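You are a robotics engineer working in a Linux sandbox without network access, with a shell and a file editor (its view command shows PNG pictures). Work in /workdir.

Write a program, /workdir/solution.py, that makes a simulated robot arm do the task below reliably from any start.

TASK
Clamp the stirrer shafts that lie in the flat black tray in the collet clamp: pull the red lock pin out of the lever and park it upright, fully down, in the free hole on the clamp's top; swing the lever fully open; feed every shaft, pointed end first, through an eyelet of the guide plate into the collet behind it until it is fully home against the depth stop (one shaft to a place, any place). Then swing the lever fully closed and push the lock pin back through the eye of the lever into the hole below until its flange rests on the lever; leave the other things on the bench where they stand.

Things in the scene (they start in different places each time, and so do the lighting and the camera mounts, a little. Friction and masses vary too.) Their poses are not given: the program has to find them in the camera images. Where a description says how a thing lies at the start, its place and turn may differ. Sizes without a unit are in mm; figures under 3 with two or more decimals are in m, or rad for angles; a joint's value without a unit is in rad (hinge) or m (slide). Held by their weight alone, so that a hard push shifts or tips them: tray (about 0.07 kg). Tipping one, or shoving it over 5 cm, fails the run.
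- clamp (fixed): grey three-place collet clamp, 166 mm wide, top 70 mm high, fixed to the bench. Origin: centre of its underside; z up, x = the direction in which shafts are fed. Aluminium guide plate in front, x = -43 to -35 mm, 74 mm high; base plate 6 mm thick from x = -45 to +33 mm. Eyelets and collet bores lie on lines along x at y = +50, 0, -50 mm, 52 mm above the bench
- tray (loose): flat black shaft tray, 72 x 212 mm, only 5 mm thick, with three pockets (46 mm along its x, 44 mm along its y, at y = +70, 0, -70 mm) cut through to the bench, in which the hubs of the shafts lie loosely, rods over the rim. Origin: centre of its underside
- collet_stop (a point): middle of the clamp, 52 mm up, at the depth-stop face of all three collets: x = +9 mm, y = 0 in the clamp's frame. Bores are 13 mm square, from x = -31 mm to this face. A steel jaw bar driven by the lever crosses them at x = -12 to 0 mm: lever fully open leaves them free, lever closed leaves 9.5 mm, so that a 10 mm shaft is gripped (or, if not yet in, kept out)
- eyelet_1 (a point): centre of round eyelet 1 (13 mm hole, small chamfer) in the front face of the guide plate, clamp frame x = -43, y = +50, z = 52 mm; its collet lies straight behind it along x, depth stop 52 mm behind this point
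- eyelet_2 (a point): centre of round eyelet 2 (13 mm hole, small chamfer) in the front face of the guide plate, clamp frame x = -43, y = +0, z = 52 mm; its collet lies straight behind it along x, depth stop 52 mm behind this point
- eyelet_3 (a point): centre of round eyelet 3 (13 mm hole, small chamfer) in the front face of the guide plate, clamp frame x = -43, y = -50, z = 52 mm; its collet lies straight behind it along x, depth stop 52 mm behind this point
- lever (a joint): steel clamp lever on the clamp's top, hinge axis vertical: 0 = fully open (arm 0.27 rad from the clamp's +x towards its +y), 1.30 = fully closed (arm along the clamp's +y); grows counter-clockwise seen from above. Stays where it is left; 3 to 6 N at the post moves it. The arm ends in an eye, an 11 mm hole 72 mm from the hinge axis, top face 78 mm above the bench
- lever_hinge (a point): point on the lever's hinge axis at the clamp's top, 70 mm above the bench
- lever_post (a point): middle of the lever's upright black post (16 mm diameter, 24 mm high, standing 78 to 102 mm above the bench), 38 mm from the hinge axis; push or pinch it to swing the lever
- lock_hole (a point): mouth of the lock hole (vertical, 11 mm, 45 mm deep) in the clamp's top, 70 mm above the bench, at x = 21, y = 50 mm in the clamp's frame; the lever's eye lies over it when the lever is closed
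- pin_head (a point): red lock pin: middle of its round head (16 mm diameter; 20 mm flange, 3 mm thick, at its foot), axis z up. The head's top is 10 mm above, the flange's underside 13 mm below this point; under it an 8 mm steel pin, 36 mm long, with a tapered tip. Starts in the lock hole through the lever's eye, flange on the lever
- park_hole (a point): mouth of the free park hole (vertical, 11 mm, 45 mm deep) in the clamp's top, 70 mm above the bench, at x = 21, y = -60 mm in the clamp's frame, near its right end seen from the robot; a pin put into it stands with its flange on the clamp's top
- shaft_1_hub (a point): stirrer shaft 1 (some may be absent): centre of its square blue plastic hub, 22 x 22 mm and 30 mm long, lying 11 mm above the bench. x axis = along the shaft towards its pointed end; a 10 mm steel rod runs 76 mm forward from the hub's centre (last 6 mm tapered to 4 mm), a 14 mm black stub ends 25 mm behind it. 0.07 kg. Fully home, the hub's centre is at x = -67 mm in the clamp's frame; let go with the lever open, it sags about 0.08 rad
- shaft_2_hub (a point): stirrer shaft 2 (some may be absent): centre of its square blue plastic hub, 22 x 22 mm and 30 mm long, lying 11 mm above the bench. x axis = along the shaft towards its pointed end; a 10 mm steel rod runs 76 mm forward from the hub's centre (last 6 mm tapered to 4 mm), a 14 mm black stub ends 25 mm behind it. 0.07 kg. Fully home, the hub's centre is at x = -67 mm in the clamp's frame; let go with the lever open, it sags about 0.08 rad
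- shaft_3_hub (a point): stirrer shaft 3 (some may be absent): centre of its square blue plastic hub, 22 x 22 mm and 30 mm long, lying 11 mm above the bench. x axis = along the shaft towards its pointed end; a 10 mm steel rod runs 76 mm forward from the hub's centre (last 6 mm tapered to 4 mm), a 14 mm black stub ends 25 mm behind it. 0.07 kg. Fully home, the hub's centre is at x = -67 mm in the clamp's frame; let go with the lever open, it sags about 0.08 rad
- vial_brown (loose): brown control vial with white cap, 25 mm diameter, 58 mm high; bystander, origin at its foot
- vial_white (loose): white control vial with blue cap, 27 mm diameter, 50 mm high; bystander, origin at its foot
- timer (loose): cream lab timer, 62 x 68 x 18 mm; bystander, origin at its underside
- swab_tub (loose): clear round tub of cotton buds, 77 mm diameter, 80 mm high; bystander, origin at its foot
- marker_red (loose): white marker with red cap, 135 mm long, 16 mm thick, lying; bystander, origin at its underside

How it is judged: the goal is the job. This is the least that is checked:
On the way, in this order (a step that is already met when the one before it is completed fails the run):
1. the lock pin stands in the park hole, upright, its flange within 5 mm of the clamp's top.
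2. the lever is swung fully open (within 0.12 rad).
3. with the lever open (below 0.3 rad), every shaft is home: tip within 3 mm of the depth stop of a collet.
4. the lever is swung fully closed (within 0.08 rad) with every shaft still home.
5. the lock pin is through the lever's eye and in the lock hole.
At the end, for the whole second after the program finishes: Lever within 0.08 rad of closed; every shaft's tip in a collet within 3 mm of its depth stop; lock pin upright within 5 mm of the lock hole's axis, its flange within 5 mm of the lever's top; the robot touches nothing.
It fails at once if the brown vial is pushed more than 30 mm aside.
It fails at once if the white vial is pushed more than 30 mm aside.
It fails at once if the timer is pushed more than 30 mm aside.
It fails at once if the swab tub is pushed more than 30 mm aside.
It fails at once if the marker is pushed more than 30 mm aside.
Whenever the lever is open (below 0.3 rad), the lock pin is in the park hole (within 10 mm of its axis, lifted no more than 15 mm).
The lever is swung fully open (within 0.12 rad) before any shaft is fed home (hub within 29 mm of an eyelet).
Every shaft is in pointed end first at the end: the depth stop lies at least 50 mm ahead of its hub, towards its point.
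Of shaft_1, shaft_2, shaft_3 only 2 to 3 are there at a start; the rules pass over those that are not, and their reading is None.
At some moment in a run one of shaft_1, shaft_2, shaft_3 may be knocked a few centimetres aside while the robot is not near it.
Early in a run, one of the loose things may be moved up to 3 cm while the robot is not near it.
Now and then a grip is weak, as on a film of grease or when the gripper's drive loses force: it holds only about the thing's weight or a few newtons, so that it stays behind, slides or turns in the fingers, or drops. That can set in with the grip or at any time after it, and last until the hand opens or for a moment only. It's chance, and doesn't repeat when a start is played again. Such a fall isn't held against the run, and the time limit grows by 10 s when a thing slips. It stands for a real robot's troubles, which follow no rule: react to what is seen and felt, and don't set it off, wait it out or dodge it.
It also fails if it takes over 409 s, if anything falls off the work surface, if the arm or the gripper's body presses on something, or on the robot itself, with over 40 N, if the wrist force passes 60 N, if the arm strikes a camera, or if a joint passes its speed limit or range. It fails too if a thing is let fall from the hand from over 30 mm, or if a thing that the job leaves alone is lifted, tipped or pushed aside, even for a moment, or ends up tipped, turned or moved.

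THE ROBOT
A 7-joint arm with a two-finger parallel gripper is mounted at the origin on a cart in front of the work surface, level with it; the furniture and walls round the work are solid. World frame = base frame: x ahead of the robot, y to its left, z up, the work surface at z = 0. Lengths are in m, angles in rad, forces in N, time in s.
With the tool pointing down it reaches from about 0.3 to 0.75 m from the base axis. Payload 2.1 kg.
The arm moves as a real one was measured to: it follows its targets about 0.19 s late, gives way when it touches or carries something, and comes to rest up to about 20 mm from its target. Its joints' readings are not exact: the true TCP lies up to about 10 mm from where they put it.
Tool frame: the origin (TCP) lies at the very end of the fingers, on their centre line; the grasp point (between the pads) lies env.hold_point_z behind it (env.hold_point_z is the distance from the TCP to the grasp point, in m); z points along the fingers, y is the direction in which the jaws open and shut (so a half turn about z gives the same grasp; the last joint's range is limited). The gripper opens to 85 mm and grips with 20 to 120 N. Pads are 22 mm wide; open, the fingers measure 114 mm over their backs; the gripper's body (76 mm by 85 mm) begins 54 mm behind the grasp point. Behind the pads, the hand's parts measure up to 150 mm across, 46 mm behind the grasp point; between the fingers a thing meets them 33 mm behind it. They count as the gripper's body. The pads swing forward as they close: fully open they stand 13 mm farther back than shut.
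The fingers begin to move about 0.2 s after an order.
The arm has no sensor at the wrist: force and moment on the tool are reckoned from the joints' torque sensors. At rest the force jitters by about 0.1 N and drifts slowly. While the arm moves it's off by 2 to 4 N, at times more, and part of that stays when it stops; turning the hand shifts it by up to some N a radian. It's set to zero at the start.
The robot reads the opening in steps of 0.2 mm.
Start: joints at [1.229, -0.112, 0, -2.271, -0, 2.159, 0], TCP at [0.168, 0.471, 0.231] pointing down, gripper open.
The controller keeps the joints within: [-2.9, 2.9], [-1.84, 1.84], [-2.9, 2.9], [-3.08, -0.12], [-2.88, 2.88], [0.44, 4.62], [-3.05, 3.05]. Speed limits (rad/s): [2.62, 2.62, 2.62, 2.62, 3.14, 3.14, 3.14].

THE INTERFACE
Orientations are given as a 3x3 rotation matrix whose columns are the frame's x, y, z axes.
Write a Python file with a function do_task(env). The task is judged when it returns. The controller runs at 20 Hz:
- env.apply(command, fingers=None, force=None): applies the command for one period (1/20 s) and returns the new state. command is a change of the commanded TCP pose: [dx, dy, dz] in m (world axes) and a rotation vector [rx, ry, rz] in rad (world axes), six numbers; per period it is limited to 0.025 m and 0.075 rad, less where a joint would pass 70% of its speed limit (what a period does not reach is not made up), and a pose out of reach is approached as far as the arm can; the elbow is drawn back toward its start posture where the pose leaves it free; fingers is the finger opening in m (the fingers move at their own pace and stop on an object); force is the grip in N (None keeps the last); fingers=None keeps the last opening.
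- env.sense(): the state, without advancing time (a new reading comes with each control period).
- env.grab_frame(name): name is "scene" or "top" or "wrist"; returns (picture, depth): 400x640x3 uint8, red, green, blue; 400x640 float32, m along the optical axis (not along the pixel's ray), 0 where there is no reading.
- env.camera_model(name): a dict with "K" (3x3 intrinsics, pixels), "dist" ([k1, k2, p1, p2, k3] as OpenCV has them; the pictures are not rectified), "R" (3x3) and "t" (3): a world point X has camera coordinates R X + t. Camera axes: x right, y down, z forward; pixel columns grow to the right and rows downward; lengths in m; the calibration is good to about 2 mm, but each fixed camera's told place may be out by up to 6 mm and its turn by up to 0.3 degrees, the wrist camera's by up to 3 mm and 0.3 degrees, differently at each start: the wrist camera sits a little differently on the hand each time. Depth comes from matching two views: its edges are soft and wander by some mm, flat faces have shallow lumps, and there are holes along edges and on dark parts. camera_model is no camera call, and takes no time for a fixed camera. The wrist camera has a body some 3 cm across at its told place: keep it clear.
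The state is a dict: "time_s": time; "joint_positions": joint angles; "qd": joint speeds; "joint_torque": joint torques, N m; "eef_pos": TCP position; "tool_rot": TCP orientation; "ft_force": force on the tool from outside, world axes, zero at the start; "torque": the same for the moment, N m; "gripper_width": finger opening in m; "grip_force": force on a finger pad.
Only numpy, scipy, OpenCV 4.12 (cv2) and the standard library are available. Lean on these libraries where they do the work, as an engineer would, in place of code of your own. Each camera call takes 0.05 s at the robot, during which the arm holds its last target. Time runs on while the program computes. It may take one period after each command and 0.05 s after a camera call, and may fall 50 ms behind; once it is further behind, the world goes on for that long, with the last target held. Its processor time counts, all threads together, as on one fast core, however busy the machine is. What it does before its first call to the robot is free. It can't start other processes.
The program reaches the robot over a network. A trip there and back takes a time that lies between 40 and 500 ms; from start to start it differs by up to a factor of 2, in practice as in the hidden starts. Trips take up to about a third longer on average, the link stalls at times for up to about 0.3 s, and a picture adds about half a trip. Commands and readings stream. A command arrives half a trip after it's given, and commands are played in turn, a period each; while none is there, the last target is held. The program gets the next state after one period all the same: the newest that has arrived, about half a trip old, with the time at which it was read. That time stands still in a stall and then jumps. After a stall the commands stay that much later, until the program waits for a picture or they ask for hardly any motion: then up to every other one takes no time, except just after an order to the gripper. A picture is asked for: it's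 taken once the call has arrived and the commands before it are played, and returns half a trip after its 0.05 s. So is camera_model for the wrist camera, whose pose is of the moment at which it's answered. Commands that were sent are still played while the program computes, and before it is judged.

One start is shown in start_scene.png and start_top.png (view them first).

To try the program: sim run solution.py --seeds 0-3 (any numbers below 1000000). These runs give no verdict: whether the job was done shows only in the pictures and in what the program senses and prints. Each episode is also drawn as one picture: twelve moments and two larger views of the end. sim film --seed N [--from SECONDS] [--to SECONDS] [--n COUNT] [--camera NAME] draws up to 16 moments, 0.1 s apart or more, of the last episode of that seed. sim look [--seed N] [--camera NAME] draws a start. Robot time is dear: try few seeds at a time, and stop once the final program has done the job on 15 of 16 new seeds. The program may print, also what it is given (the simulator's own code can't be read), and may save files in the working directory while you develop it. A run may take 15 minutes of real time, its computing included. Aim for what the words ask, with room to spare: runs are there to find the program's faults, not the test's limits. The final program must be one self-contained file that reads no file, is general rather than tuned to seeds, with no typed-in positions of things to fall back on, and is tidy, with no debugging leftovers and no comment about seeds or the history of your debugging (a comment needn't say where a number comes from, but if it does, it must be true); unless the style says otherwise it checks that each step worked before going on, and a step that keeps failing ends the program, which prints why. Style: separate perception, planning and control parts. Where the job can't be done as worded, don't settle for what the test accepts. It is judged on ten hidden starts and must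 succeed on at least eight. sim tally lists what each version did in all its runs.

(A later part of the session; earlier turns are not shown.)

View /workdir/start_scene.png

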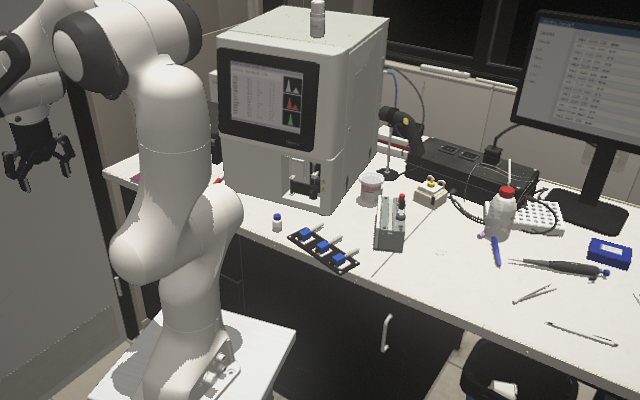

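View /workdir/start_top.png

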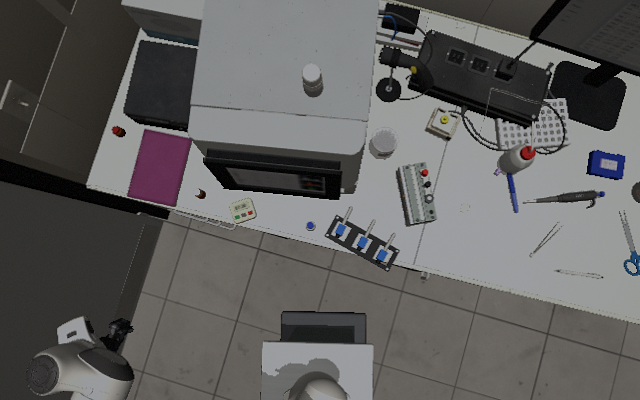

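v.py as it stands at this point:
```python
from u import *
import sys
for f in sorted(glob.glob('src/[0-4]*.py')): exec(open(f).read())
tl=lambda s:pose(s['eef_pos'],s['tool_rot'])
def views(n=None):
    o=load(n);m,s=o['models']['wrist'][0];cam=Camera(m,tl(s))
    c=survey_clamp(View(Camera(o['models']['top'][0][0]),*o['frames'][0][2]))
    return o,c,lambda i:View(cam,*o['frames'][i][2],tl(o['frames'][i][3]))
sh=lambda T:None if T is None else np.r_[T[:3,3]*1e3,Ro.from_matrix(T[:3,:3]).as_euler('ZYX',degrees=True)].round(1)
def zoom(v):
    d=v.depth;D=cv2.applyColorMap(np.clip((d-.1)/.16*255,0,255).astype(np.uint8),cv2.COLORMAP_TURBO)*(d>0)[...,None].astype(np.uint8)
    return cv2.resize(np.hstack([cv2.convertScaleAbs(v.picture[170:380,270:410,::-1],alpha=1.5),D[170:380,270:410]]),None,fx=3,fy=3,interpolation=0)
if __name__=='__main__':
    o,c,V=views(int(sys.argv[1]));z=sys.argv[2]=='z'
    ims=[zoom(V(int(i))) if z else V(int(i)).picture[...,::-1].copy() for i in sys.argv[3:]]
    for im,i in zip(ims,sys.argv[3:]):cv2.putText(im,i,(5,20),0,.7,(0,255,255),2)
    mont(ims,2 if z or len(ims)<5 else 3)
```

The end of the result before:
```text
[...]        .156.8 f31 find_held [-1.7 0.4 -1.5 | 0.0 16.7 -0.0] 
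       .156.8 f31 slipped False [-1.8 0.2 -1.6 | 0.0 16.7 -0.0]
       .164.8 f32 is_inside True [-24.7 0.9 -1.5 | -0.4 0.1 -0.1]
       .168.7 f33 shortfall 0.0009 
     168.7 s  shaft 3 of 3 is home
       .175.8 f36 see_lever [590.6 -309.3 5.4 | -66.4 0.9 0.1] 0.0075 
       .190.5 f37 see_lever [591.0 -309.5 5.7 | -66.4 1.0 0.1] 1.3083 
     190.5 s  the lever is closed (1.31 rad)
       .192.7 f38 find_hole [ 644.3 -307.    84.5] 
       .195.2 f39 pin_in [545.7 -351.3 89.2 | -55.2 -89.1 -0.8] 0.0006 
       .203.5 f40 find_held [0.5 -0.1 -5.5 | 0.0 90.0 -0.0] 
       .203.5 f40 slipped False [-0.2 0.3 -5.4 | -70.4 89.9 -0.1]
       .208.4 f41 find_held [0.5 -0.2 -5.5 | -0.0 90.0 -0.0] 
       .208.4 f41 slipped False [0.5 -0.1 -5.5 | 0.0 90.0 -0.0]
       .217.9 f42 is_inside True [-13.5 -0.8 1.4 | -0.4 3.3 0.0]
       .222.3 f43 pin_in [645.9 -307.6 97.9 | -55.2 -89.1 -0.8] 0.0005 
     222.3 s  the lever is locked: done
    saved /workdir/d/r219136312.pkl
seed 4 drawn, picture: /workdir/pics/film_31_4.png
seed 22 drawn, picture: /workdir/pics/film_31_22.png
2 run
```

```bash
cd /workdir; python3 -c "
from v import *
ims=[]
for n,fs in((218656650,(1,2)),(219136312,(8,34,37))):
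  o,c,V=views(n)
  for i in fs:
    v=V(i);H=cv2.applyColorMap(np.clip((v.height-.065)/.025*255,0,255).astype(np.uint8),cv2.COLORMAP_TURBO)
    ims.append(cv2.resize(np.hstack([v.picture[:280,200:450,::-1],H[:280,200:450]]),None,fx=1.8,fy=1.8,interpolation=0))
h=find_hinge(v,c);r=norm(v.points[...,:2]-h[:2]);print([round(np.median(v.height[v.valid&(r>a/1e3)&(r<a/1e3+.001)])*1e3,1) for a in range(1,18)])
mont(ims,2)
fr=find_clamp_by_eyelets(V(13),c)
L=o['log'][o['frames'][18][1]:o['frames'][21][1]];t=np.array([l[3]['time_s'] for l in L]);P=transform(inverse(fr),[l[3]['eef_pos'] for l in L])*1e3
mont([plot(t,P[:,0],h=200),plot(t,np.clip(P[:,0],-72,-62),h=200),plot(t,np.clip(P[:,1],45,55),h=200),plot(t,np.clip(P[:,2],44,56),h=200),plot(t,np.array([l[3]['ft_force'] for l in L])@fr[:3,:3]),plot(t,[(l[3]['gripper_width']*1e3,l[3]['grip_force']) for l in L],h=150)],1,'m2.png')
"
```

View /workdir/m.png

View /workdir/m2.png

```text
[np.float64(84.8), np.float64(84.8), np.float64(84.7), np.float64(84.4), np.float64(83.8), np.float64(81.8), np.float64(80.8), np.float64(80.8), np.float64(80.6), np.float64(80.4), np.float64(80.0), np.float64(78.1), np.float64(73.5), np.float64(71.2), np.float64(71.0), np.float64(70.7), np.float64(70.6)]
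```

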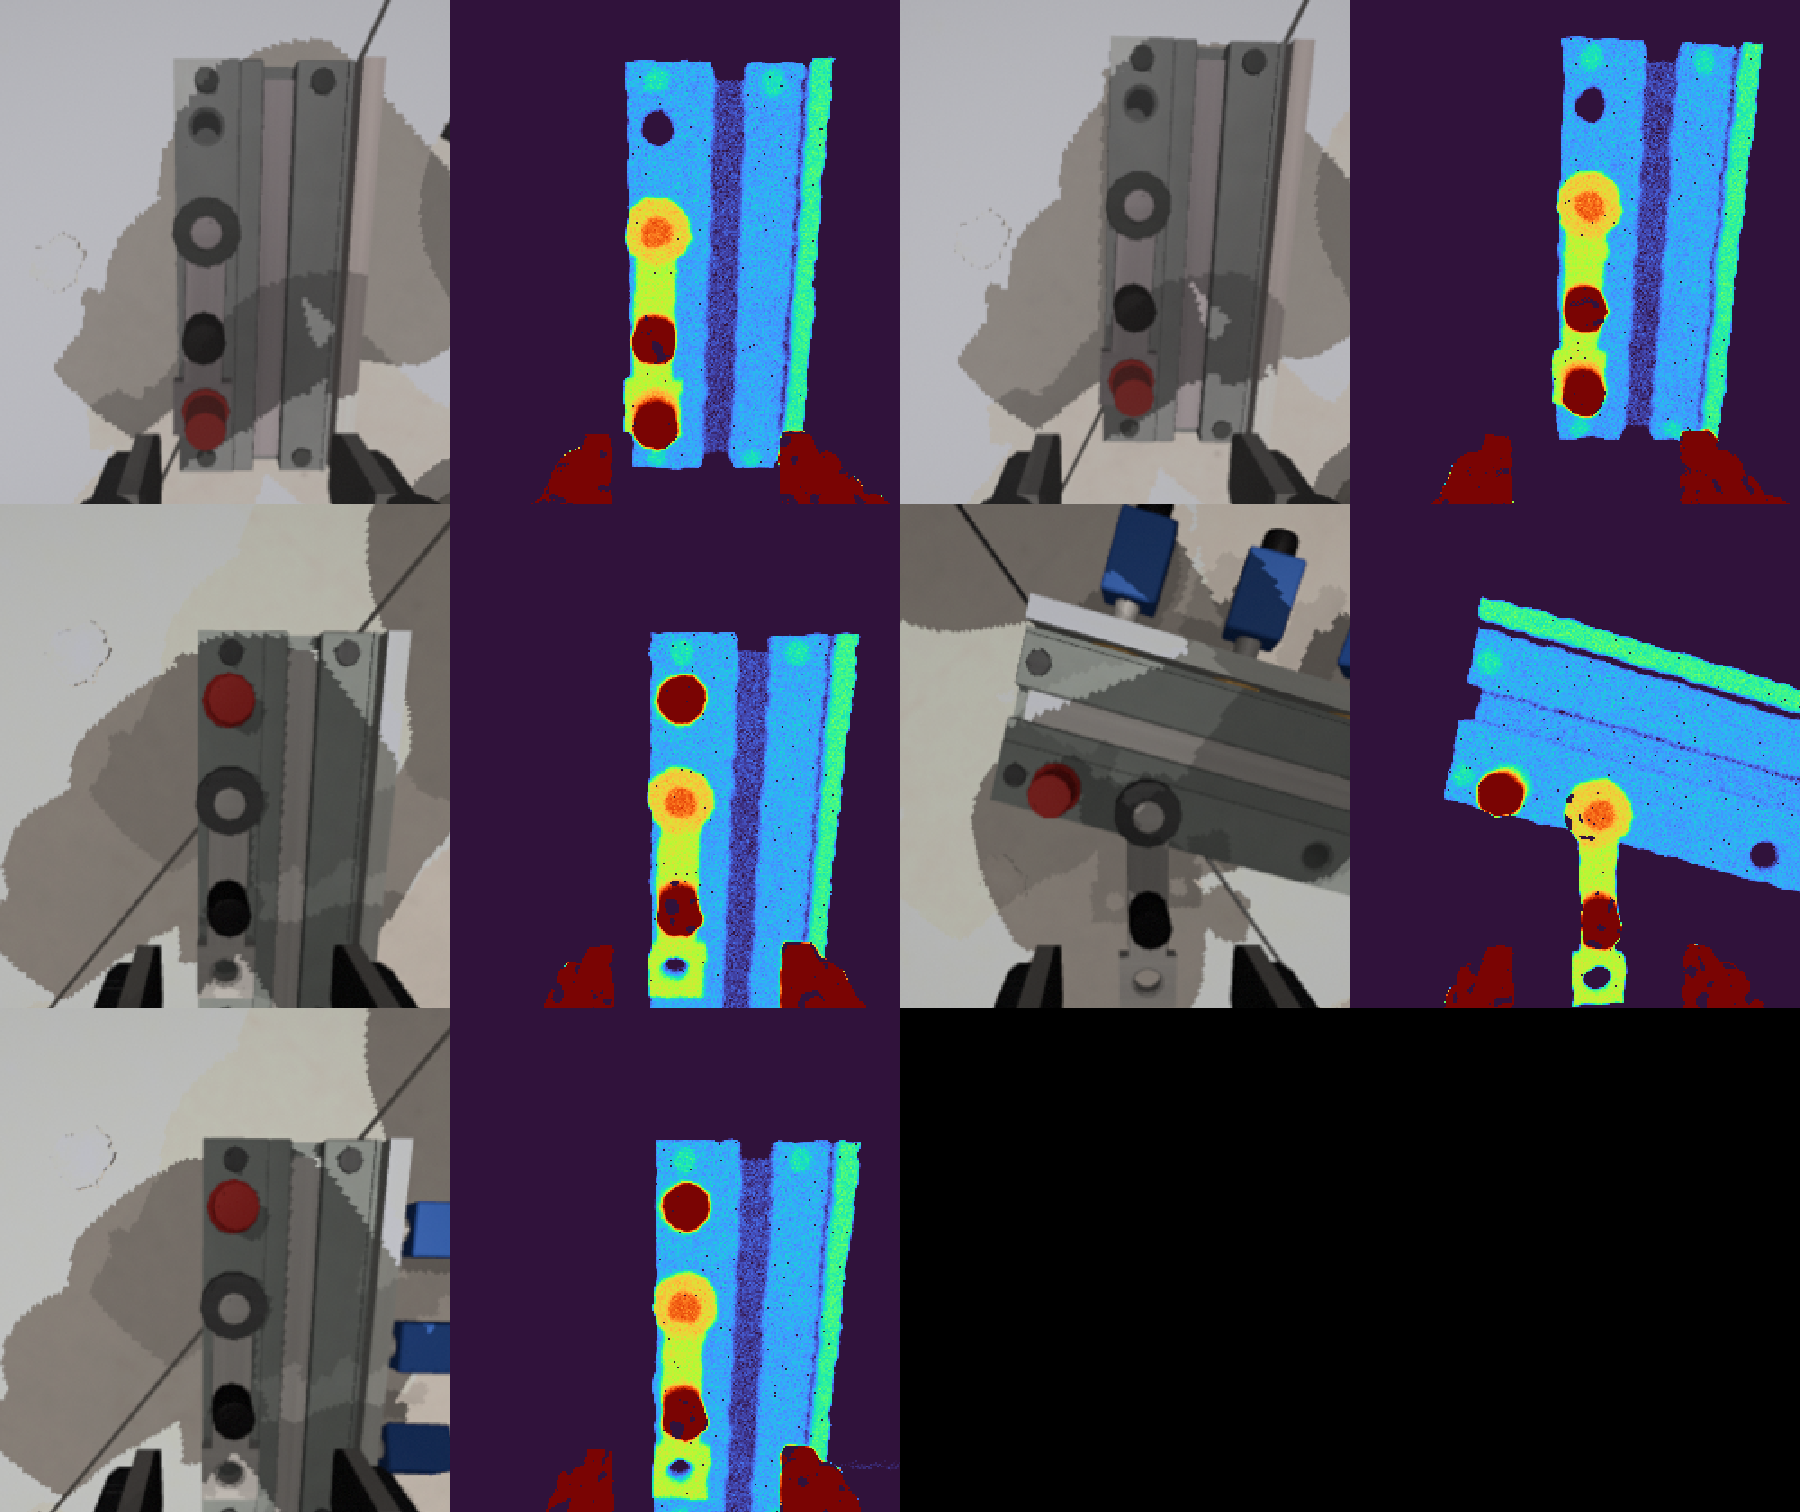

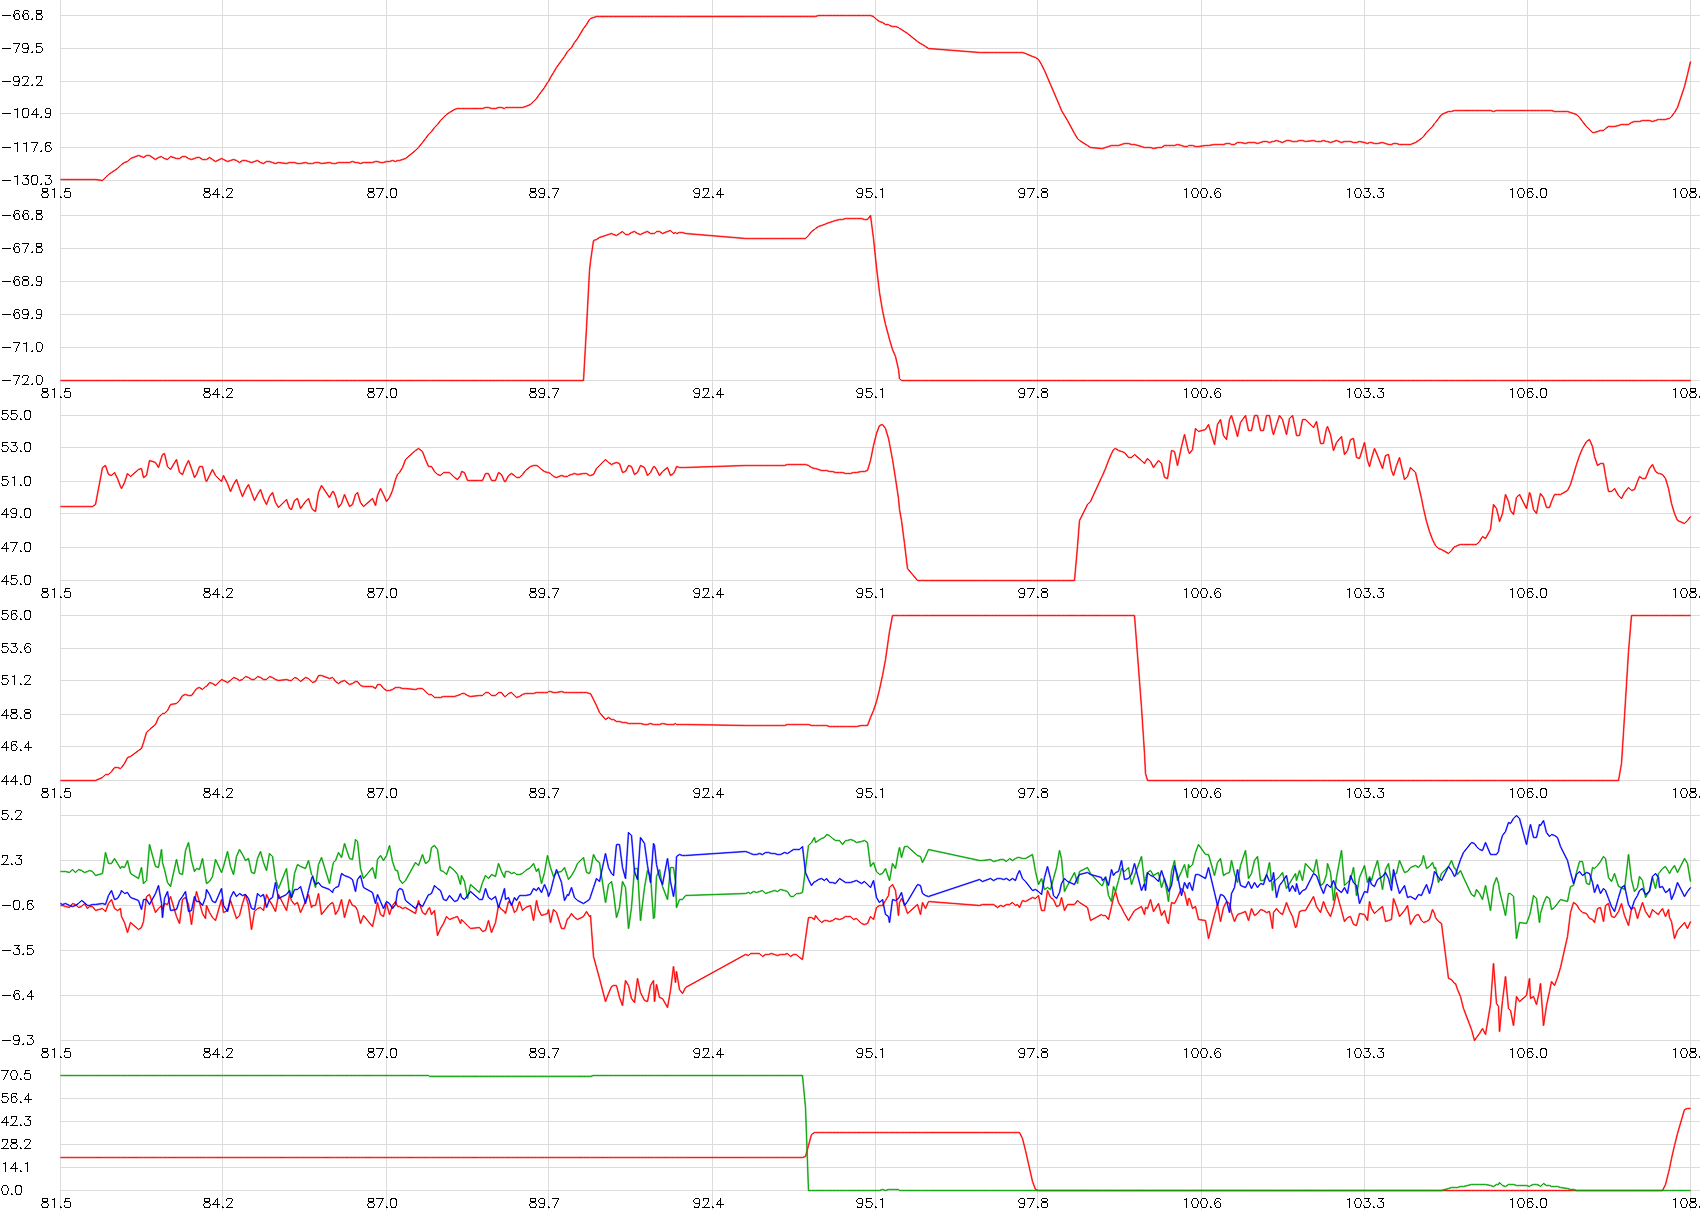

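```bash
cd /workdir; python3 -c "
from v import *
o,c,V=views(219136312)
A=[];b=[];Q0=np.array([1.229,-.112,0,-2.271,0,2.159,0])
for l in o['log']:
    s=l[3];q=s['joint_positions'];n=np.linalg.svd(jac(q,s['eef_pos']))[2][-1];n*=np.sign(n[2]);A.append(n*(Q0-q));b.append(n@s['qd'])
A=np.array(A);b=np.array(b);x=np.linalg.lstsq(A,b,rcond=None)[0];print(x,b.std(),(A@x-b).std())
t=np.array([l[3]['time_s'] for l in o['log']])
ims=[plot(t,np.c_[b,A[:,2]*x[2]]*1e3),plot(t,[l[3]['joint_positions'] for l in o['log']],h=400)]
v=V(15)
L=o['log'][o['frames'][15][1]:o['frames'][18][1]];t=np.array([l[3]['time_s'] for l in L]);P=np.array([l[3]['eef_pos'] for l in L])
mont(ims+[plot(t,v.height_of(P)*1e3,h=200),plot(t,np.clip((P[:,:2]-[.3858,-.2141])*1e3,-8,8),h=200),plot(t,np.array([l[3]['ft_force'] for l in L])),plot(t,[(l[3]['gripper_width']*1e3,l[3]['grip_force']) for l in L],h=150)],1,'m2.png')
"; python3 v.py 219136312 z 15 16 18 19 20 21
```

View /workdir/m.png

View /workdir/m2.png

```text
[0.0037 0.2625 0.5799 0.51   0.4477 0.4258 0.0123] 0.06609638702332511 0.04400037843232071
```

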